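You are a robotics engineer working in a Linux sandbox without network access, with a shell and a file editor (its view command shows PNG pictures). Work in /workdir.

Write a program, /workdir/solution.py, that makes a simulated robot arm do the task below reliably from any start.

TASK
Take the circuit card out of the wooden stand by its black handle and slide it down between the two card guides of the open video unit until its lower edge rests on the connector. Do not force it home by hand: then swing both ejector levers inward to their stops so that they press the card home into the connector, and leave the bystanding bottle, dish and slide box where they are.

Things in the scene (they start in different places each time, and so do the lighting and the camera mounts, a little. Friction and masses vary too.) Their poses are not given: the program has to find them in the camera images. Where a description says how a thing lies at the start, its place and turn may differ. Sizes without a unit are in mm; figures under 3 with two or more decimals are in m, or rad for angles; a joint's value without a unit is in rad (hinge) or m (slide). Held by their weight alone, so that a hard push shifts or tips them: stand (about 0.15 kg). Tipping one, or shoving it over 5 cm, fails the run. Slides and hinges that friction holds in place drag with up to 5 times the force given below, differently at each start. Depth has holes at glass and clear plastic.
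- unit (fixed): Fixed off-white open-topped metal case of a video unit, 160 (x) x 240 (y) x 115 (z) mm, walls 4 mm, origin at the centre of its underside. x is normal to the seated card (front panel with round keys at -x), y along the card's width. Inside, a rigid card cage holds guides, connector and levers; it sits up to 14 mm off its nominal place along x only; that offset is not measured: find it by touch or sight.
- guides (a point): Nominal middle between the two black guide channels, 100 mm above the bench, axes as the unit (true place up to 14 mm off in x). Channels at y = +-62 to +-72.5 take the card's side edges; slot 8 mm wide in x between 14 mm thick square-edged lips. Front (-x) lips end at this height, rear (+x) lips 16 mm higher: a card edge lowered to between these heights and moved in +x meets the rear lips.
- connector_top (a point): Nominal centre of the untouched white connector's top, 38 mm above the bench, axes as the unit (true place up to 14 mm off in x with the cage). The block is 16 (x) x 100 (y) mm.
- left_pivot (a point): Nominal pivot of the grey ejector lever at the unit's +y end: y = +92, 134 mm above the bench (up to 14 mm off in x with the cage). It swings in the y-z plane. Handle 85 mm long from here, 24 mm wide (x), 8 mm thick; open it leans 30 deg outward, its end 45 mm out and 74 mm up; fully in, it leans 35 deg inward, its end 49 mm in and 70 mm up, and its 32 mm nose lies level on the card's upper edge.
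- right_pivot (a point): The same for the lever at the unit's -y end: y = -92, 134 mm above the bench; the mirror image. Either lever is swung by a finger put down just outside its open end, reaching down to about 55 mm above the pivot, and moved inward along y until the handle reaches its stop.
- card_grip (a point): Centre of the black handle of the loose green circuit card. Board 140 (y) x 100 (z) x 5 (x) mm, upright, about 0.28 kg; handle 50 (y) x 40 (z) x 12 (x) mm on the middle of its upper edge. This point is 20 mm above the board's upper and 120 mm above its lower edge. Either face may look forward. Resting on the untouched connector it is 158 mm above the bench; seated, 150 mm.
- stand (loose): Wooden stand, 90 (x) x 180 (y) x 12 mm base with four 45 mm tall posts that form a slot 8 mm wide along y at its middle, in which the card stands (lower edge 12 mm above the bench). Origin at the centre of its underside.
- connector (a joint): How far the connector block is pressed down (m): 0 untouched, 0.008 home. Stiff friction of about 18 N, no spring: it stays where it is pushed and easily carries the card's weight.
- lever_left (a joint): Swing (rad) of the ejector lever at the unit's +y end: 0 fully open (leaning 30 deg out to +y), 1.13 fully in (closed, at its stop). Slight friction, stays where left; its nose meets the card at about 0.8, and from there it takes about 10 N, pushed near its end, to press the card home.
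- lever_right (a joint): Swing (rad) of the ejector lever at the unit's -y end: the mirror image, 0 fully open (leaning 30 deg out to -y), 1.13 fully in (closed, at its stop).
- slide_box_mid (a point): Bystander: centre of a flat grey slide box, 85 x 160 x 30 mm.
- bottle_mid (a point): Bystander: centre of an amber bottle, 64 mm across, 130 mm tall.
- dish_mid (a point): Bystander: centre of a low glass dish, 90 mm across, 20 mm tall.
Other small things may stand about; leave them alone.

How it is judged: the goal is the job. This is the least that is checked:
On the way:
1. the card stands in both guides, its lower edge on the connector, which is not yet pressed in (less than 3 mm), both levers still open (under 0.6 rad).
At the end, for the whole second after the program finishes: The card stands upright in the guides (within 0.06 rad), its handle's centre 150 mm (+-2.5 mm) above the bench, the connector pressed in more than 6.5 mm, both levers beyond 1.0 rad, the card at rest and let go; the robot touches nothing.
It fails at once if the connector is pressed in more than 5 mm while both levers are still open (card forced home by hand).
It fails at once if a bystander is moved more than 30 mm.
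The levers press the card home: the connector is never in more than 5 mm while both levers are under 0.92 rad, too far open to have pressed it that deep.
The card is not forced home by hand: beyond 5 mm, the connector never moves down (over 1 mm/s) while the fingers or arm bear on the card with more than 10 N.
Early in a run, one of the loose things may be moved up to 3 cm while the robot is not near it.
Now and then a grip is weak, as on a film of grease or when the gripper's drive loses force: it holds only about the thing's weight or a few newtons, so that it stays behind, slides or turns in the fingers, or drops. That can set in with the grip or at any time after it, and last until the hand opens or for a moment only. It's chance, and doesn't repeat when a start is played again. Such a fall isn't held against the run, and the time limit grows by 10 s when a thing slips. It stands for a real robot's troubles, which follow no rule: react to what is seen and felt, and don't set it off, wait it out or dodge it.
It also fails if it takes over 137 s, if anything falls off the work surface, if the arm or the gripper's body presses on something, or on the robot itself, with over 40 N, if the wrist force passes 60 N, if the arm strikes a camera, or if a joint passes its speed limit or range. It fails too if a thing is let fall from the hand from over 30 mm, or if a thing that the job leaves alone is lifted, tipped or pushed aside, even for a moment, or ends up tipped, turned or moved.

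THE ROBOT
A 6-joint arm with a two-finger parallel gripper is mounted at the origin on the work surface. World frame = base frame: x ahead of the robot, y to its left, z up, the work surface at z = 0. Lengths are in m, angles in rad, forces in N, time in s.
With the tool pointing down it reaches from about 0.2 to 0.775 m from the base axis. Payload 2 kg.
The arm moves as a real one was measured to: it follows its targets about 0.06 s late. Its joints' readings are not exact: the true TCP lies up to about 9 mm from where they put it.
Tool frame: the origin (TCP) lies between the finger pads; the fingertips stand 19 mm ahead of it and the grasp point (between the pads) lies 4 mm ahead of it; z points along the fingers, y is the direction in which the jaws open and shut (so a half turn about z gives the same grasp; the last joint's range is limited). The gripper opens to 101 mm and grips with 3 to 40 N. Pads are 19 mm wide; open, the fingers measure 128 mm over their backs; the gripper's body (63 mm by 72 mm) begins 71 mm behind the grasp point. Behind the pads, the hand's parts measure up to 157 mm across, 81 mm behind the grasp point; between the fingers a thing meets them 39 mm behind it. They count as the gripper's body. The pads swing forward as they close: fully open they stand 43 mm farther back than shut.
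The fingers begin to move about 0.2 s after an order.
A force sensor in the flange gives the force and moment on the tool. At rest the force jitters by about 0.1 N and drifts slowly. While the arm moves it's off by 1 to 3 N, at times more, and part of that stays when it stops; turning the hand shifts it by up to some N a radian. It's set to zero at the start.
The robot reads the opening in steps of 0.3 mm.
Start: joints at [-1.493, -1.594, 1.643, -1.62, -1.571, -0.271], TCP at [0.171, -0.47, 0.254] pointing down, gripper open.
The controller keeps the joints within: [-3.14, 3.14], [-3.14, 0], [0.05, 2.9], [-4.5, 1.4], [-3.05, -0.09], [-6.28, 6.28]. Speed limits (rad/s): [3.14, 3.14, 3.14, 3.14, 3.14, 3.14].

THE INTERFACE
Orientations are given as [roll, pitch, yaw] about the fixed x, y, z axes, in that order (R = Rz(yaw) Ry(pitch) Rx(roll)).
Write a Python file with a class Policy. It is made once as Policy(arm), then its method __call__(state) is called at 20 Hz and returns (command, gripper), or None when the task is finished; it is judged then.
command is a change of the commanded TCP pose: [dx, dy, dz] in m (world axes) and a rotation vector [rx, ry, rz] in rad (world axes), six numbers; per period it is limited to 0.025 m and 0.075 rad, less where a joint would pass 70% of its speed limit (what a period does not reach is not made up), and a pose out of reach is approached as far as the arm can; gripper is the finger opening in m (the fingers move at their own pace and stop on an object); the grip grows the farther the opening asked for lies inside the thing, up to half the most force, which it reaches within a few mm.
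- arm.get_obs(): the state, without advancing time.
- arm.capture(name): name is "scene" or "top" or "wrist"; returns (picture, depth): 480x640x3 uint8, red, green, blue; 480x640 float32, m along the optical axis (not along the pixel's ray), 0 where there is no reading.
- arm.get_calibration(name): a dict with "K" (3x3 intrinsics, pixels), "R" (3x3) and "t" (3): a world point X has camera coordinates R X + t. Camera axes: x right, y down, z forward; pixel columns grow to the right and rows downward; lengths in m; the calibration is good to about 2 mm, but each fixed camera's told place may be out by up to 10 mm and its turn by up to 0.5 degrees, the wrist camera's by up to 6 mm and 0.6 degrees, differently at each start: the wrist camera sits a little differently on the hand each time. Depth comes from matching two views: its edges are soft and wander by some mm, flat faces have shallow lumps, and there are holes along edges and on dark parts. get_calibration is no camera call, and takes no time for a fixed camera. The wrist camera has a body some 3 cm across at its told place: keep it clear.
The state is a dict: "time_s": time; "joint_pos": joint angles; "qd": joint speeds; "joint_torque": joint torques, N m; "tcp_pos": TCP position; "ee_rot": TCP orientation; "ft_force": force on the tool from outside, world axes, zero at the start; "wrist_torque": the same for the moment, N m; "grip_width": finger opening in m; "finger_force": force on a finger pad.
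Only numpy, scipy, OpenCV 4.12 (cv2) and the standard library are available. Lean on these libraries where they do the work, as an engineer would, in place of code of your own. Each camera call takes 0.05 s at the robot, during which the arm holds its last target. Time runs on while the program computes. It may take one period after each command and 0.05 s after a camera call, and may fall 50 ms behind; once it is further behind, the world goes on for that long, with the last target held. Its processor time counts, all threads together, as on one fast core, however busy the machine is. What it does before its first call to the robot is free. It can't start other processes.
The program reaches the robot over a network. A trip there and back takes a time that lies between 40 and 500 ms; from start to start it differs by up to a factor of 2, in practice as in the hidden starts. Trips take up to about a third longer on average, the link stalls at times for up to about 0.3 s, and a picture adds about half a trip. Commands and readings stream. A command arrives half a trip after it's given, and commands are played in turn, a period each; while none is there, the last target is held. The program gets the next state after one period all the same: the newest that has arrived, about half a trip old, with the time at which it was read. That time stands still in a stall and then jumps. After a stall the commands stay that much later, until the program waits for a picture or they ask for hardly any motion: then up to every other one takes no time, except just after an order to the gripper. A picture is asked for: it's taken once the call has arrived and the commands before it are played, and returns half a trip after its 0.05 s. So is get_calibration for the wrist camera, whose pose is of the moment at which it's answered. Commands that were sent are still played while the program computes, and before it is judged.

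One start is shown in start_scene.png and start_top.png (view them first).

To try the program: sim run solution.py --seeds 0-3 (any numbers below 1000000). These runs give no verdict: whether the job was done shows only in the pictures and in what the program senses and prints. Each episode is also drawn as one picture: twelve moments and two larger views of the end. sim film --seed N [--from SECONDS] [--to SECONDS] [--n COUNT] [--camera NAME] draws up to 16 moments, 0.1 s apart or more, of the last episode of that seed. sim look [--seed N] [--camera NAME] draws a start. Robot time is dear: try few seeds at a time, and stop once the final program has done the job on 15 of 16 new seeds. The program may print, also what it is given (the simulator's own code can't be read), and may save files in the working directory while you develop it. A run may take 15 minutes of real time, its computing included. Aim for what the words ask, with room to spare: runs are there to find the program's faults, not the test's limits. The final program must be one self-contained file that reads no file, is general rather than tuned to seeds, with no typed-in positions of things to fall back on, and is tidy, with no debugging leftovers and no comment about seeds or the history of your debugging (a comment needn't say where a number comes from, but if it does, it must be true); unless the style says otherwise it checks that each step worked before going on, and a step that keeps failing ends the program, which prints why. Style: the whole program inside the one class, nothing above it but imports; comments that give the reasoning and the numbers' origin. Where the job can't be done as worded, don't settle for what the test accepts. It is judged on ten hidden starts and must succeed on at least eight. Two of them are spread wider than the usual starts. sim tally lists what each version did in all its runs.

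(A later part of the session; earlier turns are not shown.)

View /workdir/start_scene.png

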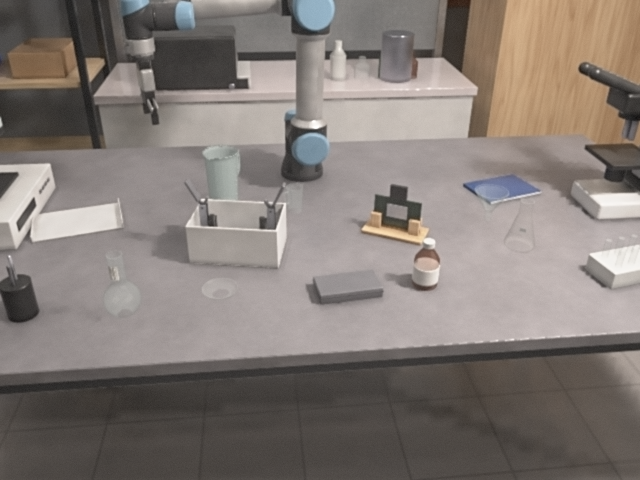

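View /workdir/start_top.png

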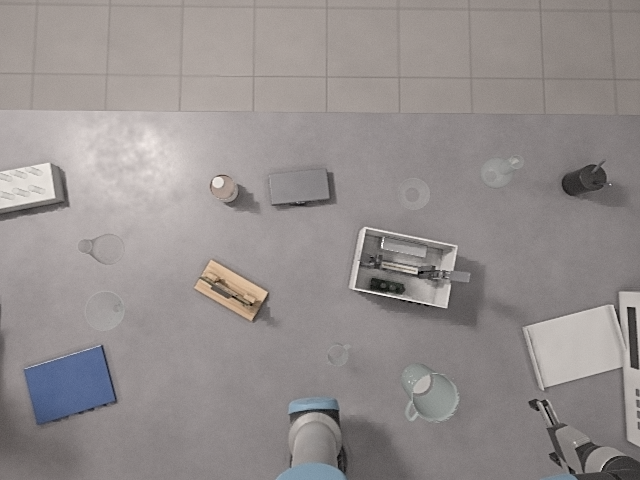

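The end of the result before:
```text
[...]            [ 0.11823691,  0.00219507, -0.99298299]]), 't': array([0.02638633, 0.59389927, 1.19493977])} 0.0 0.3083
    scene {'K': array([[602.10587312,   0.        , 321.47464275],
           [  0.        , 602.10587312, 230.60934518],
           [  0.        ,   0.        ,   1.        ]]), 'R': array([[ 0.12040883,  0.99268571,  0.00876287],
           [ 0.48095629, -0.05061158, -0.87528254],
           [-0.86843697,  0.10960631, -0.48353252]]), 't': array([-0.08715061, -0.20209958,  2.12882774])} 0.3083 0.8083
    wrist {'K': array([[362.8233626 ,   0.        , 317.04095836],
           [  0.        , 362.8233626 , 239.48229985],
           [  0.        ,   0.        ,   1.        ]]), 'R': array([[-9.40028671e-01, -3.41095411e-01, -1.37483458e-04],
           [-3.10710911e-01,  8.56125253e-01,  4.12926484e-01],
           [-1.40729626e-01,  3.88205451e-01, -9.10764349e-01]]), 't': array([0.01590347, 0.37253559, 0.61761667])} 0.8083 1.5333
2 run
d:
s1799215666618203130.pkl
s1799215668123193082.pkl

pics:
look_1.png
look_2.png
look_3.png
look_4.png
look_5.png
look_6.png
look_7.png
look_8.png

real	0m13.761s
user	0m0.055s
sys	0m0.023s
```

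```bash
cd /workdir; cat > u.py <<'E'
import numpy as np, cv2, pickle, glob
from scipy.spatial.transform import Rotation as Rot
np.set_printoptions(precision=4,suppress=True,linewidth=150)
def cloud(d,c):
    v,u=np.indices(d.shape);K=c['K']
    P=np.stack([(u-K[0,2])/K[0,0]*d,(v-K[1,2])/K[1,1]*d,d],-1)
    return (P-c['t'])@c['R']
def hmap(d,c,lo=-.01,hi=.22):
    z=cloud(d,c)[...,2]
    im=cv2.applyColorMap(np.clip((z-lo)/(hi-lo)*255,0,255).astype(np.uint8),cv2.COLORMAP_TURBO); im[d==0]=0
    return im
E
python3 -c "
from u import *
rows=[]
for f in sorted(glob.glob('d/s*.pkl')):
    o=pickle.load(open(f,'rb'))
    st=o['st'];R=Rot.from_euler('xyz',st['ee_rot']).as_matrix();c=o['wrist'][2]
    print(R.T@(-c['R'].T@c['t']-st['tcp_pos']), R.T@c['R'].T)
    for n in ['top','scene']: c=o[n][2];print(-c['R'].T@c['t'])
    im,d,c=o['top']
    rows.append(np.hstack([cv2.resize(x[130:330,170:500],None,fx=2.5,fy=2.5,interpolation=0) for x in (im[...,::-1],hmap(d,c))]))
rows.append(cv2.resize(np.hstack([hmap(*o['wrist'][1:]),hmap(*o['scene'][1:])]),(rows[0].shape[1],600)))
cv2.imwrite('m.png',np.vstack(rows))
"
```

View /workdir/m.png

```text
[ 0.0943 -0.0154 -0.1547] [[-0.0007 -0.9108 -0.4129]
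 [ 1.     -0.0006 -0.0004]
 [ 0.0001 -0.4129  0.9108]]
[0.4489 0.0115 1.2569]
[ 1.9564 -0.157   0.8532]
[ 0.0943 -0.0154 -0.1547] [[-0.0007 -0.9108 -0.4129]
 [ 1.     -0.0006 -0.0004]
 [ 0.0001 -0.4129  0.9108]]
[ 0.4722 -0.0003  1.2383]
[ 1.9515 -0.1345  0.8939]
```

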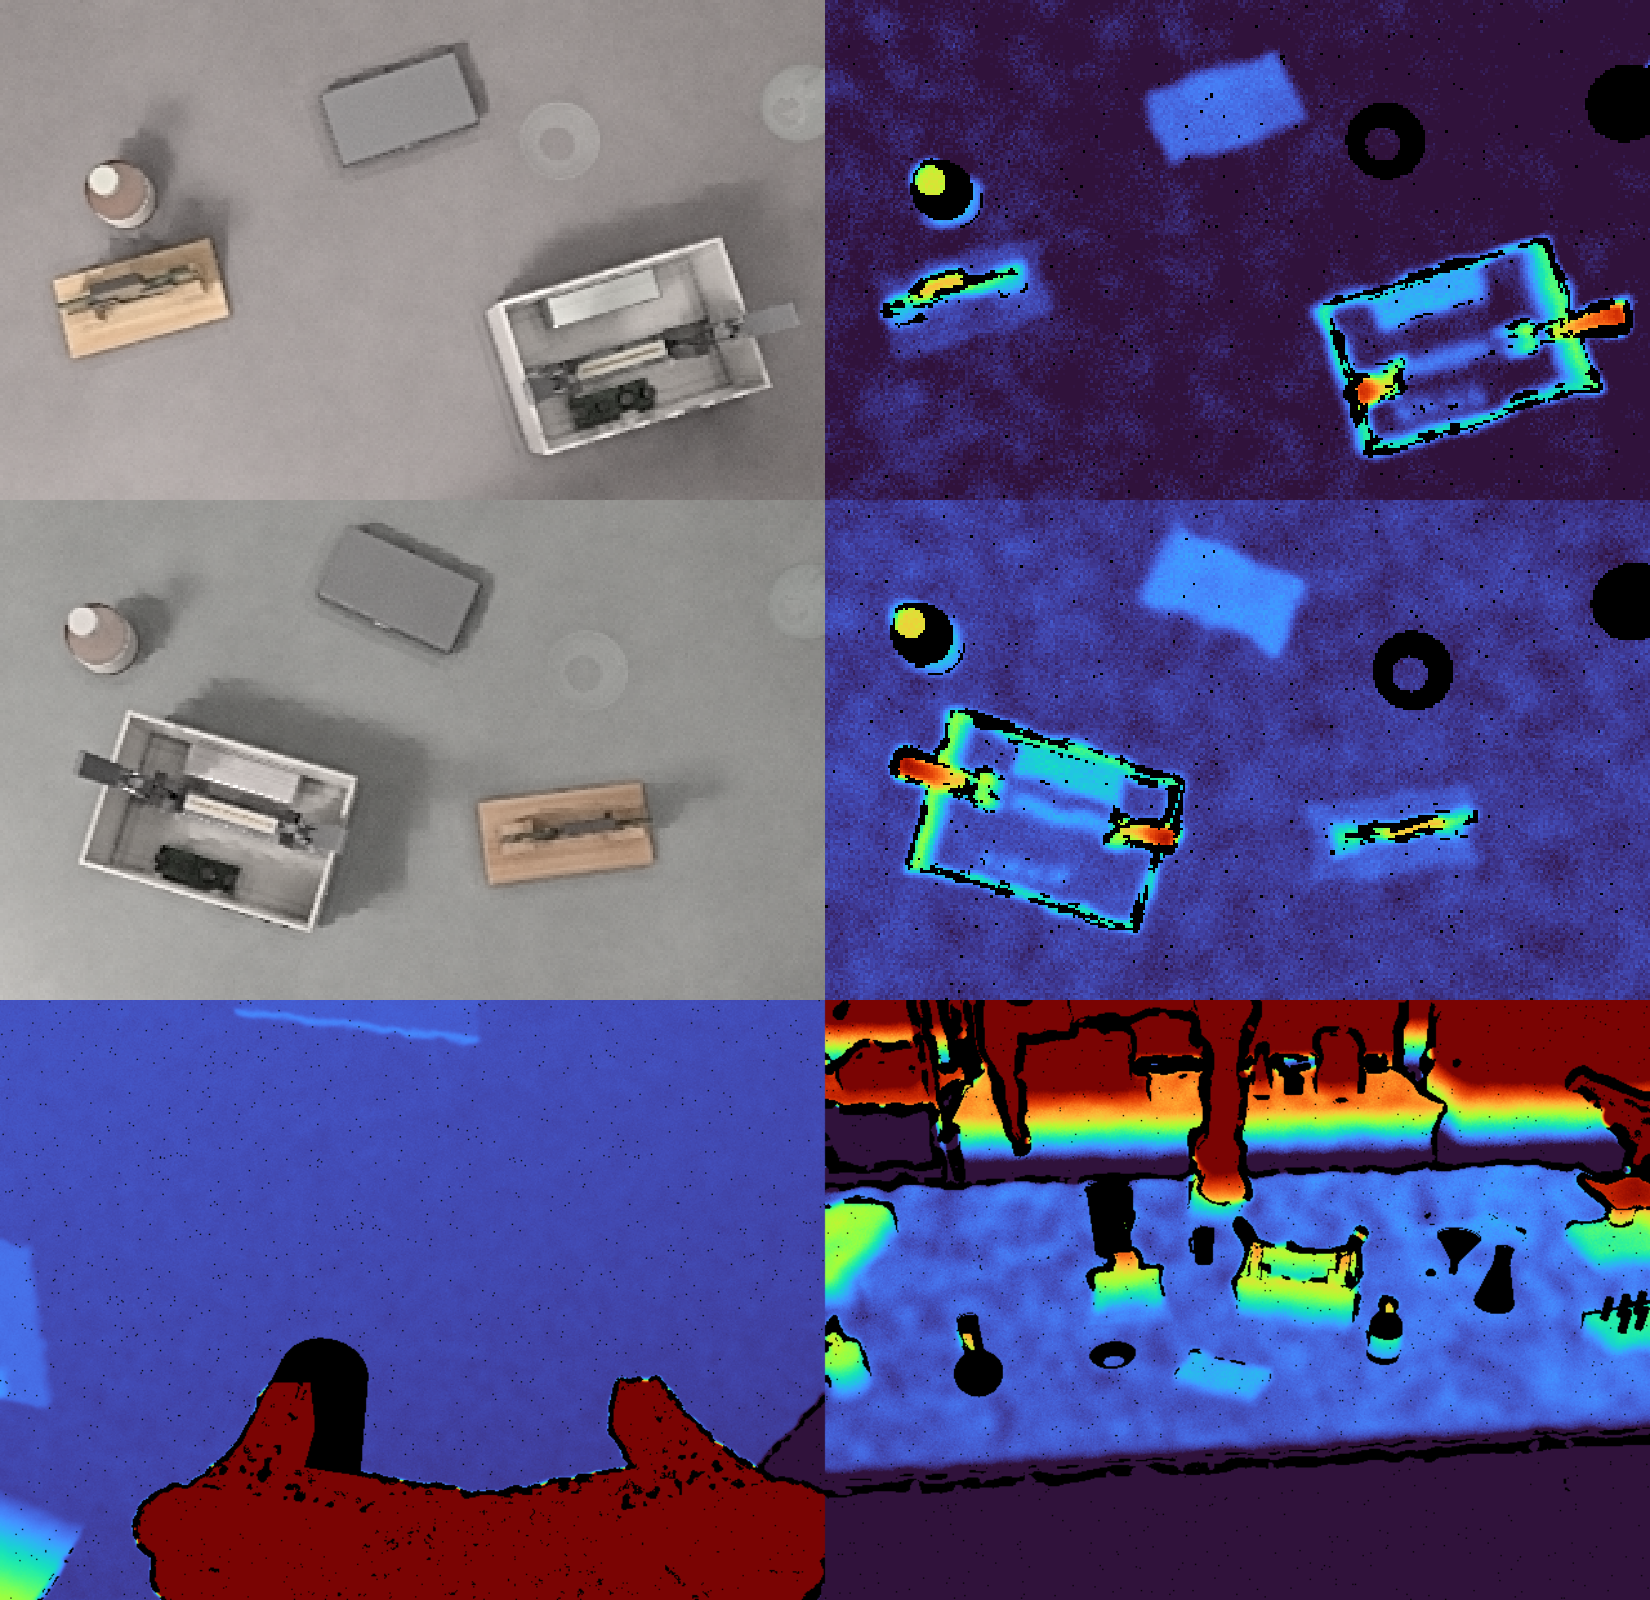

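```bash
cd /workdir; cat > base.py <<'E'
import numpy as np, cv2, pickle, time
from scipy import ndimage
from scipy.spatial.transform import Rotation as Rot
class Policy:
    DT=0.05
    def __init__(s, arm):
        s.arm=arm; s.steps=None; s.grip=0.101; s.log=[]; s.shots={}
    def __call__(s, st):
        s.state=st
        if s.steps is None:
            s.pos=np.array(st['tcp_pos']); s.rot=Rot.from_euler('xyz',st['ee_rot']); s.steps=s.run()
        c=next(s.steps,None)
        s.log.append((st,s.pos.copy(),s.grip))
        if c is None:
            f=f'/workdir/d/{s.TAG}{time.time_ns()}.pkl'; print(f)
            pickle.dump(dict(log=s.log,shots=s.shots),open(f,'wb')); return None
        return c,s.grip
    def down(s,yaw): return Rot.from_euler('xyz',[np.pi,0,yaw])
    def step(s,p,r):
        c=np.r_[p-s.pos,(r*s.rot.inv()).as_rotvec()]; s.pos=np.array(p); s.rot=r; return c
    def move(s,p,r=None,v=0.25,w=0.9):
        r=s.rot if r is None else r
        p0,r0=s.pos,s.rot; d=np.array(p)-p0; rv=(r*r0.inv()).as_rotvec()
        T=max(1.5*np.linalg.norm(d)/v,1.5*np.linalg.norm(rv)/w,np.sqrt(6*np.linalg.norm(d)/1.0),0.2)
        n=int(np.ceil(T/s.DT))
        for i in range(1,n+1):
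            u=i/n;u=u*u*(3-2*u)
            yield s.step(p0+u*d,Rot.from_rotvec(u*rv)*r0)
    def wait(s,t):
        for _ in range(int(t/s.DT)): yield np.zeros(6)
    def shot(s,name,cam='wrist'):
        yield from s.wait(0.4)
        im,d=s.arm.capture(cam); c=s.arm.get_calibration(cam); st=s.arm.get_obs()
        s.shots[name]=(im,d,c,st); print(name,st['time_s'],(st['tcp_pos']-s.pos).round(4),st['ft_force'].round(2),st['wrist_torque'].round(3),st['grip_width'],st['finger_force'])
        return im,d,c
    def cloud(s,d,c):
        v,u=np.indices(d.shape);K=c['K']
        P=np.stack([(u-K[0,2])/K[0,0]*d,(v-K[1,2])/K[1,1]*d,d],-1)
        return (P-c['t'])@c['R']
    def coarse(s,im,d,c):
        P=s.cloud(d,c)[d>0]
        r=np.hypot(P[:,0],P[:,1]); P=P[(r>0.2)&(r<0.85)&(P[:,0]>0.2)&(abs(P[:,1])<.45)]
        B=P[abs(P[:,2])<0.03][::10]
        for tol in (0.008,0.005,0.005):
            A=np.c_[B[:,:2],np.ones(len(B))];k=np.linalg.lstsq(A,B[:,2],rcond=None)[0];B=B[abs(A@k-B[:,2])<tol]
        P[:,2]-=P[:,:2]@k[:2]+k[2]
        def blobs(Q):
            ij=((Q[:,:2]+1)/0.005).astype(int);g=np.zeros((400,400),bool);g[tuple(ij.T)]=1
            L,n=ndimage.label(ndimage.binary_dilation(g));l=L[tuple(ij.T)]
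            return [Q[l==i] for i in range(1,n+1) if (l==i).sum()>8]
        tips=[b[:,:2].mean(0) for b in blobs(P[(P[:,2]>0.17)&(P[:,2]<0.23)])]
        a,b=min(((a,b) for a in tips for b in tips if a[1]>b[1]),key=lambda ab:abs(np.linalg.norm(ab[0]-ab[1])-0.255))
        U=(a+b)/2;e=a-b;uy=np.arctan2(-e[0],e[1])
        best=None
        for b in blobs(P[(P[:,2]>0.07)&(P[:,2]<0.17)]):
            (cx,cy),(w,h),an=cv2.minAreaRect(b[:,:2].astype(np.float32)*1000)
            if w<h: w,h,an=h,w,an+90
            sc=abs(w-140)+abs(h-12)
            if best is None or sc<best[0]: best=(sc,np.array([cx,cy])/1000,(np.radians(an))%np.pi-np.pi/2)
        print('unit',U,uy,np.linalg.norm(e),'card',best)
        return U,uy,best[1],best[2]
E
cat base.py > p1.py; cat >> p1.py <<'E'
    TAG='a'
    def run(s):
        U,uy,C,cy=s.coarse(*(yield from s.shot('top','top')))
        yield from s.move(np.r_[s.pos[:2],0.33])
        yield from s.move(np.r_[U,0.30],s.down(uy-np.pi/2)); yield from s.shot('u0')
        yield from s.move(np.r_[U,0.235]); yield from s.shot('u0l')
        yield from s.move(np.r_[U,0.28],s.down(uy-np.pi)); yield from s.shot('u90')
        yield from s.move(np.r_[U,0.30],s.down(uy-1.5*np.pi)); yield from s.shot('u180')
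        yield from s.move(np.r_[C,0.28],s.down(cy-np.pi)); yield from s.shot('c90')
        yield from s.move(np.r_[C,0.21]); yield from s.shot('c90l')
        s.grip=0.05
        yield from s.move(np.r_[C,0.21],s.down(cy-np.pi/2)); yield from s.shot('c0')
        s.grip=0.0
        yield from s.wait(1.5); yield from s.shot('c0shut')
E
time sim run p1.py --seeds 0-1
```

```text
seed 0: ran (34.53 s)
  peaks (forces smoothed over 0.04 s; joint_speed as a share of its limit): {'wrist_N': 2.42, 'joint_speed': 0.38}
  printed:
    top 0.9333 [ 0. -0.  0.] [-0.05  0.13 -0.31] [-0.006  0.003 -0.004] 0.100737 0.0
    unit [0.55062249 0.1401516 ] -0.28422224155709025 0.23190214335469633 card (23.243045806884766, array([ 0.52992914, -0.22439156]), np.float64(0.0872836150216123))
    u0 7.575 [ 0. -0.  0.] [ 2.77 -1.87 -0.18] [-0.037 -0.124  0.006] 0.100737 0.0
    u0l 9.8833 [ 0. -0.  0.] [ 3.29 -1.88 -0.21] [-0.043 -0.132  0.005] 0.100737 0.0
    u90 14.1083 [ 0. -0. -0.] [  3.03 -10.37  -0.51] [-0.329 -0.135  0.086] 0.100737 0.0
    u180 18.3583 [ 0. -0.  0.] [ -5.87 -10.14  -0.72] [-0.334  0.165  0.113] 0.100737 0.0
    c90 23.3 [ 0. -0. -0.] [ 4.33 -7.9  -0.47] [-0.258 -0.163  0.052] 0.100737 0.0
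    c90l 25.5583 [-0. -0.  0.] [ 3.45 -7.98 -0.08] [-0.27  -0.14   0.045] 0.100737 0.0
    c0 29.8 [-0. -0.  0.] [1.12 0.12 0.3 ] [ 0.016 -0.071  0.008] 0.049937999999999996 0.0
    c0shut 32.9667 [-0. -0.  0.] [1.41 0.15 0.12] [ 0.018 -0.064  0.005] -0.0 0.0
    /workdir/d/a1799215815687419936.pkl
seed 1: ran (28.5 s)
  peaks (forces smoothed over 0.04 s; joint_speed as a share of its limit): {'wrist_N': 1.49, 'joint_speed': 0.28}
  printed:
    top 0.7583 [-0. -0.  0.] [-0.35  0.15 -0.06] [-0.    -0.005  0.003] 0.100737 0.0
    unit [ 0.48394164 -0.26631794] 0.26706724411245075 0.24476742165647494 card (6.503776550292969, array([0.56697504, 0.26965839]), np.float64(0.24484280811201953))
    u0 4.8583 [-0.  0.  0.] [-0.75  0.32 -0.46] [ 0.016 -0.017 -0.011] 0.100737 0.0
    u0l 6.6167 [-0.  0.  0.] [-0.54 -0.09  0.45] [-0.001 -0.013 -0.004] 0.100737 0.0
    u90 10.4833 [-0.  0. -0.] [-5.74  1.54  0.16] [ 0.015  0.01  -0.027] 0.100737 0.0
    u180 14.2417 [-0.  0. -0.] [-4.26  7.42 -0.01] [0.038 0.004 0.076] 0.100737 0.0
    c90 18.7083 [-0.  0. -0.] [-5.84  0.96  0.31] [ 0.042  0.005 -0.022] 0.100737 0.0
    c90l 20.5333 [-0.  0.  0.] [-6.3   0.99  0.28] [ 0.041  0.015 -0.016] 0.100737 0.0
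    c0 24.3083 [ 0. -0.  0.] [0.03 0.34 0.37] [ 0.031 -0.025 -0.001] 0.049937999999999996 0.0
    c0shut 27.0667 [0. 0. 0.] [0.17 0.06 0.58] [ 0.024 -0.019 -0.004] -0.0 0.0
    /workdir/d/a1799215810138567148.pkl
seed 0 drawn, picture: /workdir/pics/film_4_0.png
seed 1 drawn, picture: /workdir/pics/film_4_1.png
2 run

real	0m38.521s
user	0m0.034s
sys	0m0.013s
```

```bash
cd /workdir; python3 -c "
from u import *
o=pickle.load(open('d/a1799215815687419936.pkl','rb'))['shots']
for nm,ks in (('m',['u0','u0l','u90','u180']),('m2',['c90','c90l','c0','c0shut'])):
  cv2.imwrite(nm+'.png',np.vstack([np.hstack([o[k][0][...,::-1],hmap(*o[k][1:3])]) for k in ks]))
"
```

View /workdir/m.png

View /workdir/m2.png

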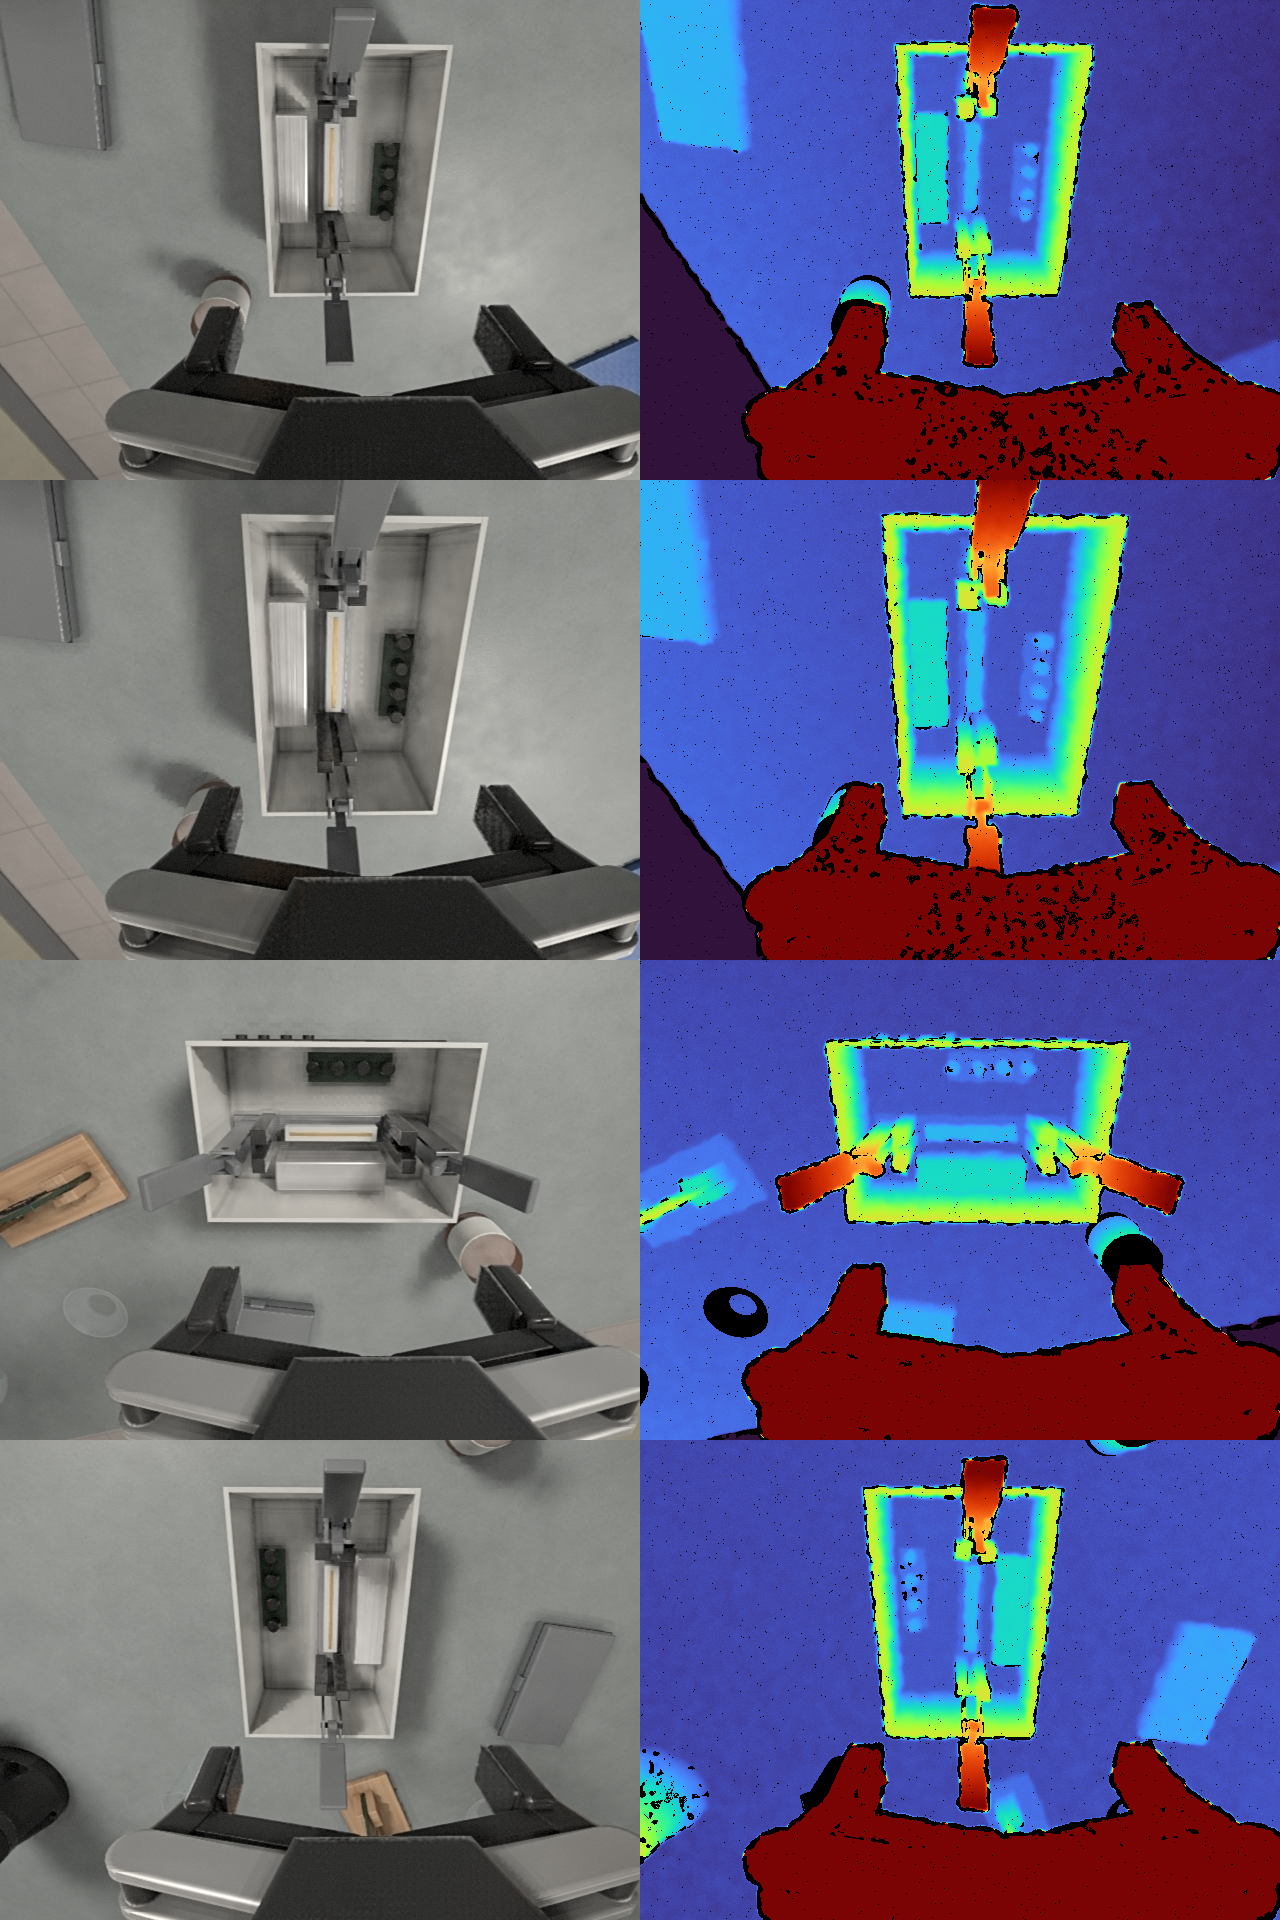

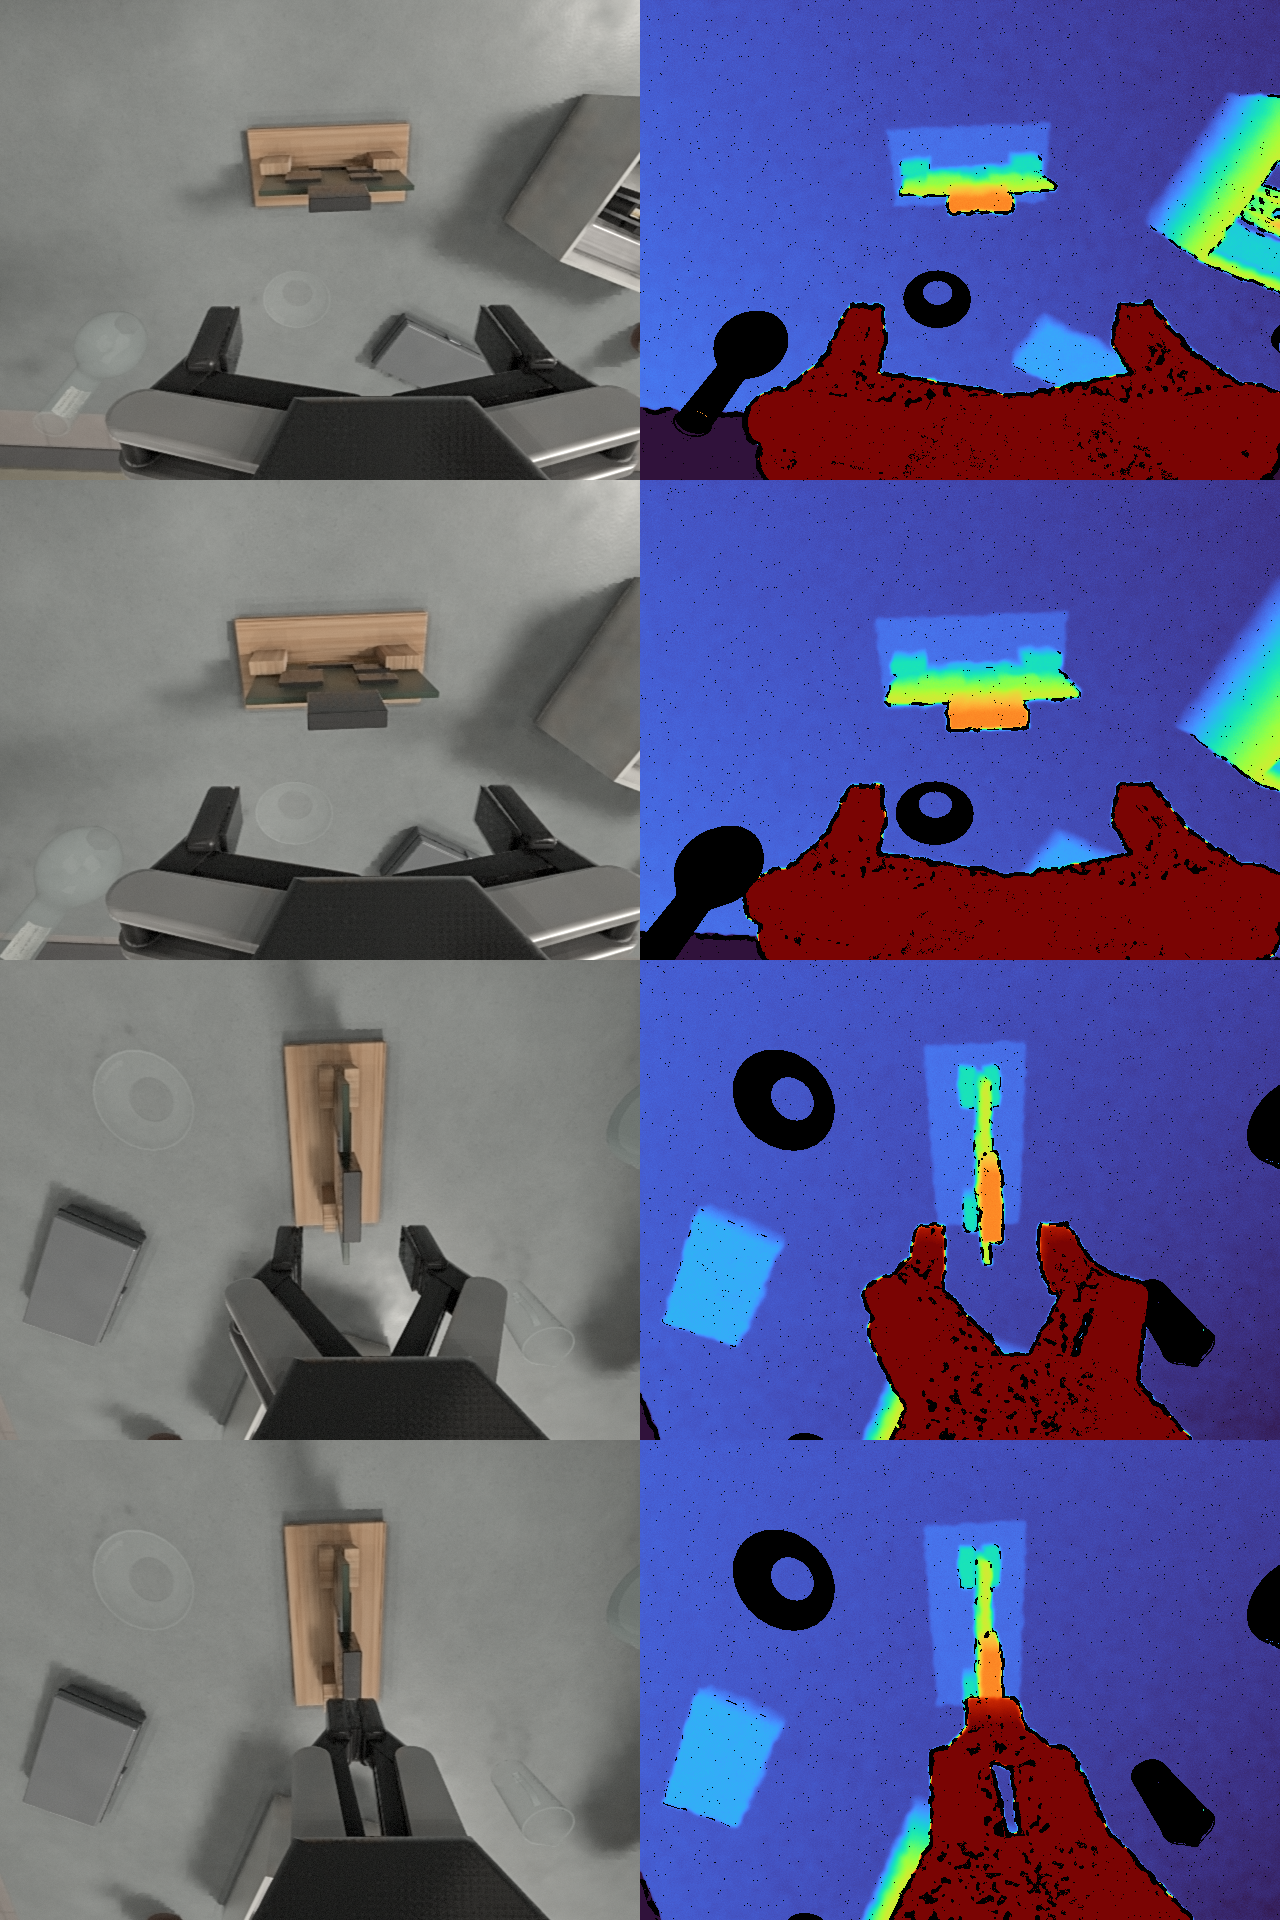

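```bash
cd /workdir; cat >> u.py <<'E'
def plane(P):
    B=P[abs(P[:,2])<0.03][::7]
    for tol in (0.012,0.006,0.004,0.003,0.003):
        A=np.c_[B[:,:2],np.ones(len(B))];k=np.linalg.lstsq(A,B[:,2],rcond=None)[0];r=A@k-B[:,2];B=B[abs(r)<tol]
    return k,r.std()
E
python3 -c "
from u import *
for f in sorted(glob.glob('d/a*')):
  o=pickle.load(open(f,'rb'))['shots'];rows=[]
  for k,(im,d,c,st) in o.items():
    P=cloud(d,c);pl,sd=plane(P[d>0]);R=Rot.from_euler('xyz',st['ee_rot']).as_matrix()
    print(k,'world slope deg',np.degrees(pl[:2]),'tool',np.degrees(R.T@np.r_[pl[:2],0])[:2],'z',1000*(pl@np.r_[st['tcp_pos'][:2],1]),sd)
    r=P[...,2]-P[...,:2]@pl[:2]-pl[2]
    rows.append(cv2.applyColorMap(np.clip(r/0.004*128+128,0,255).astype(np.uint8),cv2.COLORMAP_TURBO))
cv2.imwrite('m.png',np.vstack([np.hstack(rows[1:4]),np.hstack(rows[4:7])]))
"
```

View /workdir/m.png

```text
top world slope deg [-0.2062  0.3617] tool [-0.4104  0.0701] z -10.78358905344997 0.0016391062809944703
u0 world slope deg [ 0.7084 -0.389 ] tool [ 0.5622 -0.5807] z 6.814561714770928 0.0010227794155935432
u0l world slope deg [ 0.7071 -0.3869] tool [ 0.5598 -0.58  ] z 6.9205843908135565 0.0009803088273305073
u90 world slope deg [ 0.8205 -0.7383] tool [-0.5966 -0.9286] z 6.747775272804018 0.0009736252825814535
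u180 world slope deg [ 0.4592 -0.8461] tool [-0.9373  0.2196] z 6.761571342437541 0.0010244918149559328
c90 world slope deg [1.0706 0.021 ] tool [-1.0437 -0.2391] z 7.088359934616462 0.0009483804904225798
c90l world slope deg [1.0814 0.014 ] tool [-1.0526 -0.2486] z 7.19994612514624 0.0008606587715353183
c0 world slope deg [0.9675 0.3688] tool [-0.1233 -1.028 ] z 7.191448075492994 0.0008557383088276465
c0shut world slope deg [0.9684 0.3659] tool [-0.1203 -1.0282] z 7.194970596471036 0.0008468390994620671
top world slope deg [-0.1045  0.091 ] tool [-0.1212  0.0672] z 2.8610327661907022 0.001633343555722087
u0 world slope deg [ 1.3799 -0.0494] tool [-0.3396 -1.3384] z 8.431843406407383 0.0010225554736525838
u0l world slope deg [ 1.385  -0.0375] tool [-0.3524 -1.3399] z 8.438098623773746 0.0009326786173885187
u90 world slope deg [ 0.8483 -0.587 ] tool [-0.9789 -0.3255] z 8.423837999980337 0.0009887341046629834
u180 world slope deg [ 0.3089 -0.0544] tool [0.0344 0.3118] z 8.456034754793551 0.0010195363489560124
c90 world slope deg [ 0.849  -1.0472] tool [-0.7545 -1.1171] z 8.414113753805374 0.0009482482756798939
c90l world slope deg [ 0.8511 -1.0417] tool [-0.7571 -1.112 ] z 8.395181383936825 0.0008581179381674692
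c0 world slope deg [ 1.1484 -0.342 ] tool [ 0.4408 -1.1143] z 8.446839870799153 0.0008514654825400171
c0shut world slope deg [ 1.1509 -0.3379] tool [ 0.437  -1.1171] z 8.467485382170572 0.0008549681588496549
```

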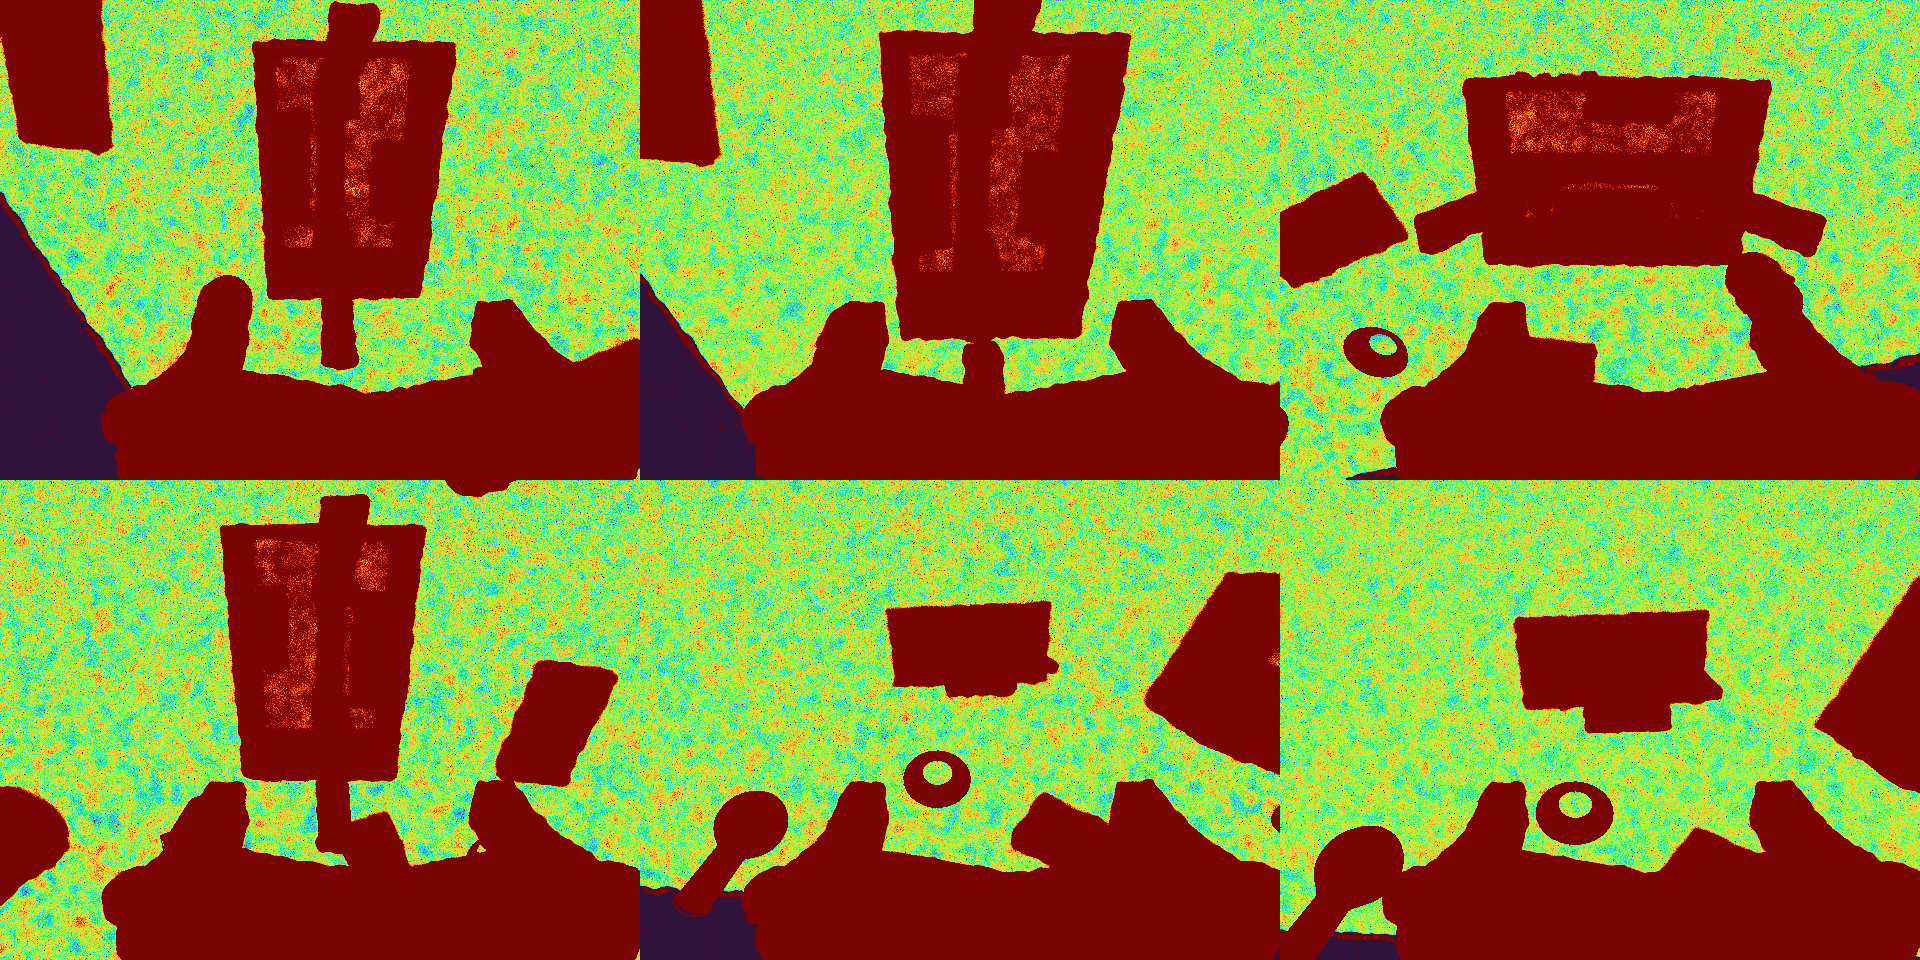

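```bash
cd /workdir; cat > t1.py <<'E'
from u import *
from scipy import ndimage, optimize
def Rz(a): return Rot.from_euler('z',a).as_matrix()
def level(d,c,st):
    P=cloud(d,c);k,_=plane(P[d>0]);n=np.r_[-k[:2],1];n/=np.linalg.norm(n)
    L=Rot.align_vectors([[0,0,1]],[n])[0].as_matrix();p=st['tcp_pos'];h=p[2]-k@np.r_[p[:2],1]
    q=np.r_[p[:2],h]
    # X' = L(X-p)+q
    c2=dict(K=c['K'],R=c['R']@L.T,t=c['t']+c['R']@(p-L.T@q))
    return c2
def samp(g,c,X):
    x=(X@c['R'].T+c['t'])@c['K'].T;uv=x[...,:2]/x[...,2:]
    return ndimage.map_coordinates(g,[uv[...,1],uv[...,0]],order=1)
def edgefit(g,c,pose,hx,hy,z,skip,reach=0.004):
    pts=[];ns=[]
    for sgn in (1,-1):
        for y in np.arange(-hy+.008,hy-.007,.006): pts.append([sgn*hx,y,z]);ns.append([sgn,0,0])
        for x in np.arange(-hx+.006,hx-.005,.004):
            if abs(x)>skip: pts.append([x,sgn*hy,z]);ns.append([0,sgn,0])
    pts=np.array(pts);ns=np.array(ns,float);s=np.arange(-reach,reach,.0001)
    pose=np.array(pose)
    for it in range(2):
        X=(pts[:,None]+ns[:,None]*s[:,None])@Rz(pose[2]).T+np.r_[pose[:2],0]
        G=ndimage.gaussian_filter1d(samp(g,c,X),6,axis=1,order=1);e=s[G.argmin(1)]
        A=np.c_[ns[:,:2],np.cross(pts,ns)[:,2],np.abs(ns[:,:2])]
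        r=optimize.least_squares(lambda x:(A@x-e)*1000,np.zeros(5),loss='cauchy',f_scale=.3,x_scale=.001)
        pose[:2]+=Rz(pose[2])[:2,:2]@r.x[:2];pose[2]+=r.x[2]
    return pose,r.x[3:]*1000,np.mean(abs(r.fun)<.5),np.median(abs(r.fun))
if __name__=='__main__':
 for f in sorted(glob.glob('d/a*')):
  o=pickle.load(open(f,'rb'))['shots'];rows=[]
  for k in ['u0','u0l','u90','u180']:
    im,d,c,st=o[k];c=level(d,c,st);P=cloud(d,c)[d>0]
    yaw0=o['u0'][3]['ee_rot'][2]+np.pi/2;U=st['tcp_pos'][:2]
    Q=(P-np.r_[U,0])@Rz(yaw0)
    m=(abs(Q[:,0])<.11)&(abs(Q[:,1])<.145)&(abs(Q[:,2]-.105)<.012)
    W=Q[m]
    def res(x):
        q=(W-np.r_[x[:2],0])@Rz(x[2]);return np.maximum(abs(q[:,0])-.078,abs(q[:,1])-.118)*1000
    r=optimize.least_squares(res,[0,0,0],loss='soft_l1',x_scale=.001);r=optimize.least_squares(res,r.x,loss='cauchy',f_scale=2,x_scale=.001)
    pose=np.r_[U+Rz(yaw0)[:2,:2]@r.x[:2],yaw0+r.x[2]]
    g=im.astype(np.float32).mean(2)
    p2,fat,inl,med=edgefit(g,c,pose,.08,.12,.115,.035)
    Q=(P-np.r_[p2[:2],0])@Rz(p2[2])
    lv=[Q[(abs(Q[:,0])<.035)&(s*Q[:,1]>.1)&(s*Q[:,1]<.15)&(Q[:,2]>.16)&(Q[:,2]<.195)] for s in(1,-1)]
    xs=[np.percentile(l[:,0],[5,95]).mean() if len(l) else np.nan for l in lv]
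    ang=[np.degrees(np.median(np.arctan2(abs(l[:,1])-.092,l[:,2]-.134)+np.arcsin(.004/np.hypot(abs(l[:,1])-.092,l[:,2]-.134)))) for l in lv]
    p3=edgefit(g,c,np.r_[p2[:2]+Rz(p2[2])[:2,0]*np.nanmean(xs),p2[2]],.008,.05,.038,-1,0.003)
    print(k,'depth',pose*1000,'rgb',p2*1000,fat,round(inl,2),round(med,2),'lev',np.array(xs)*1000,np.array(ang),'conn',Rz(p2[2])[:2,:2].T@(p3[0]-p2)[:2]*1000,1000*(p3[0][2]-p2[2]),p3[1],p3[2])
    if k!='u0l':
        xx,yy=np.meshgrid(np.arange(-.04,.04,.00025),np.arange(-.15,.15,.00025))
        X=np.stack([xx,yy,0*xx+.105],-1)@Rz(p2[2]).T+np.r_[p2[:2],0]
        rows.append(np.stack([samp(im[...,i].astype(float),c,X) for i in (2,1,0)],-1))
 cv2.imwrite('m.png',np.clip(np.hstack(rows)*1.4,0,255))
E
python3 t1.py
```

View /workdir/m.png

```text
u0 depth [ 507.8089 -267.905   272.691 ] rgb [ 508.3932 -266.8822  269.1546] [0.3186 0.3252] 1.0 0.08 lev [-13.8827 -13.5159] [27.8018 29.0259] conn [-13.3125  -0.3   ] 0.0494883719551753 [-0.0413 -0.225 ] 1.0
u0l depth [ 508.42   -268.7157  268.1358] rgb [ 508.9188 -267.3923  269.1599] [0.2434 0.2247] 0.97 0.07 lev [-13.9047 -13.6482] [27.7168 28.9761] conn [-13.4013  -0.175 ] -1.4324901673669066 [-0.0096 -0.325 ] 1.0
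u90 depth [ 507.8538 -273.4195  267.9827] rgb [ 507.4711 -273.7237  269.1292] [2.1727 0.3271] 0.93 0.12 lev [-11.7246 -11.6003] [28.6265 28.8369] conn [-11.4328  -0.    ] -4.580976908517553 [-0.5908 -0.    ] 0.8529411764705882
u180 depth [ 502.3722 -273.0968  269.3235] rgb [ 503.2661 -273.9291  269.1832] [0.381  0.3393] 1.0 0.09 lev [-13.4395 -12.8726] [28.0922 28.8662] conn [-13.4967   0.1   ] -3.078920760242021 [ 0.1546 -0.5   ] 0.9411764705882353
u0 depth [ 533.4043  145.29   -288.8725] rgb [ 533.6119  146.4695 -291.6842] [0.122  0.0179] 1.0 0.08 lev [11.3419 11.6779] [23.3362 24.796 ] conn [11.9571 -0.075 ] -1.4661385504420865 [ 0.3949 -0.425 ] 0.8823529411764706
u0l depth [ 534.2977  144.958  -289.2481] rgb [ 534.2599  146.3762 -291.9141] [ 0.0277 -0.0955] 1.0 0.07 lev [11.0378 11.9957] [22.8097 25.2059] conn [11.8661  0.025 ] -3.004727817426056 [ 0.4472 -0.375 ] 0.9411764705882353
u90 depth [ 537.2109  144.2382 -292.3119] rgb [ 538.6262  144.0949 -291.5462] [0.0264 0.0141] 0.97 0.08 lev [12.2554 12.5397] [23.6139 24.8309] conn [10.6623  0.0744] -0.8081064727549769 [ 1.0607 -0.    ] 1.0
u180 depth [ 536.6373  140.0916 -291.6995] rgb [ 536.1911  139.2776 -291.4222] [ 0.1663 -0.2424] 0.98 0.06 lev [12.9055 12.8889] [23.019  25.9571] conn [12.06    0.0559] 2.321153420231037 [ 0.1676 -0.5209] 0.9705882352941176
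[ WARN:0@2.618] global loadsave.cpp:1063 imwrite_ Unsupported depth image for selected encoder is fallbacked to CV_8U.
```

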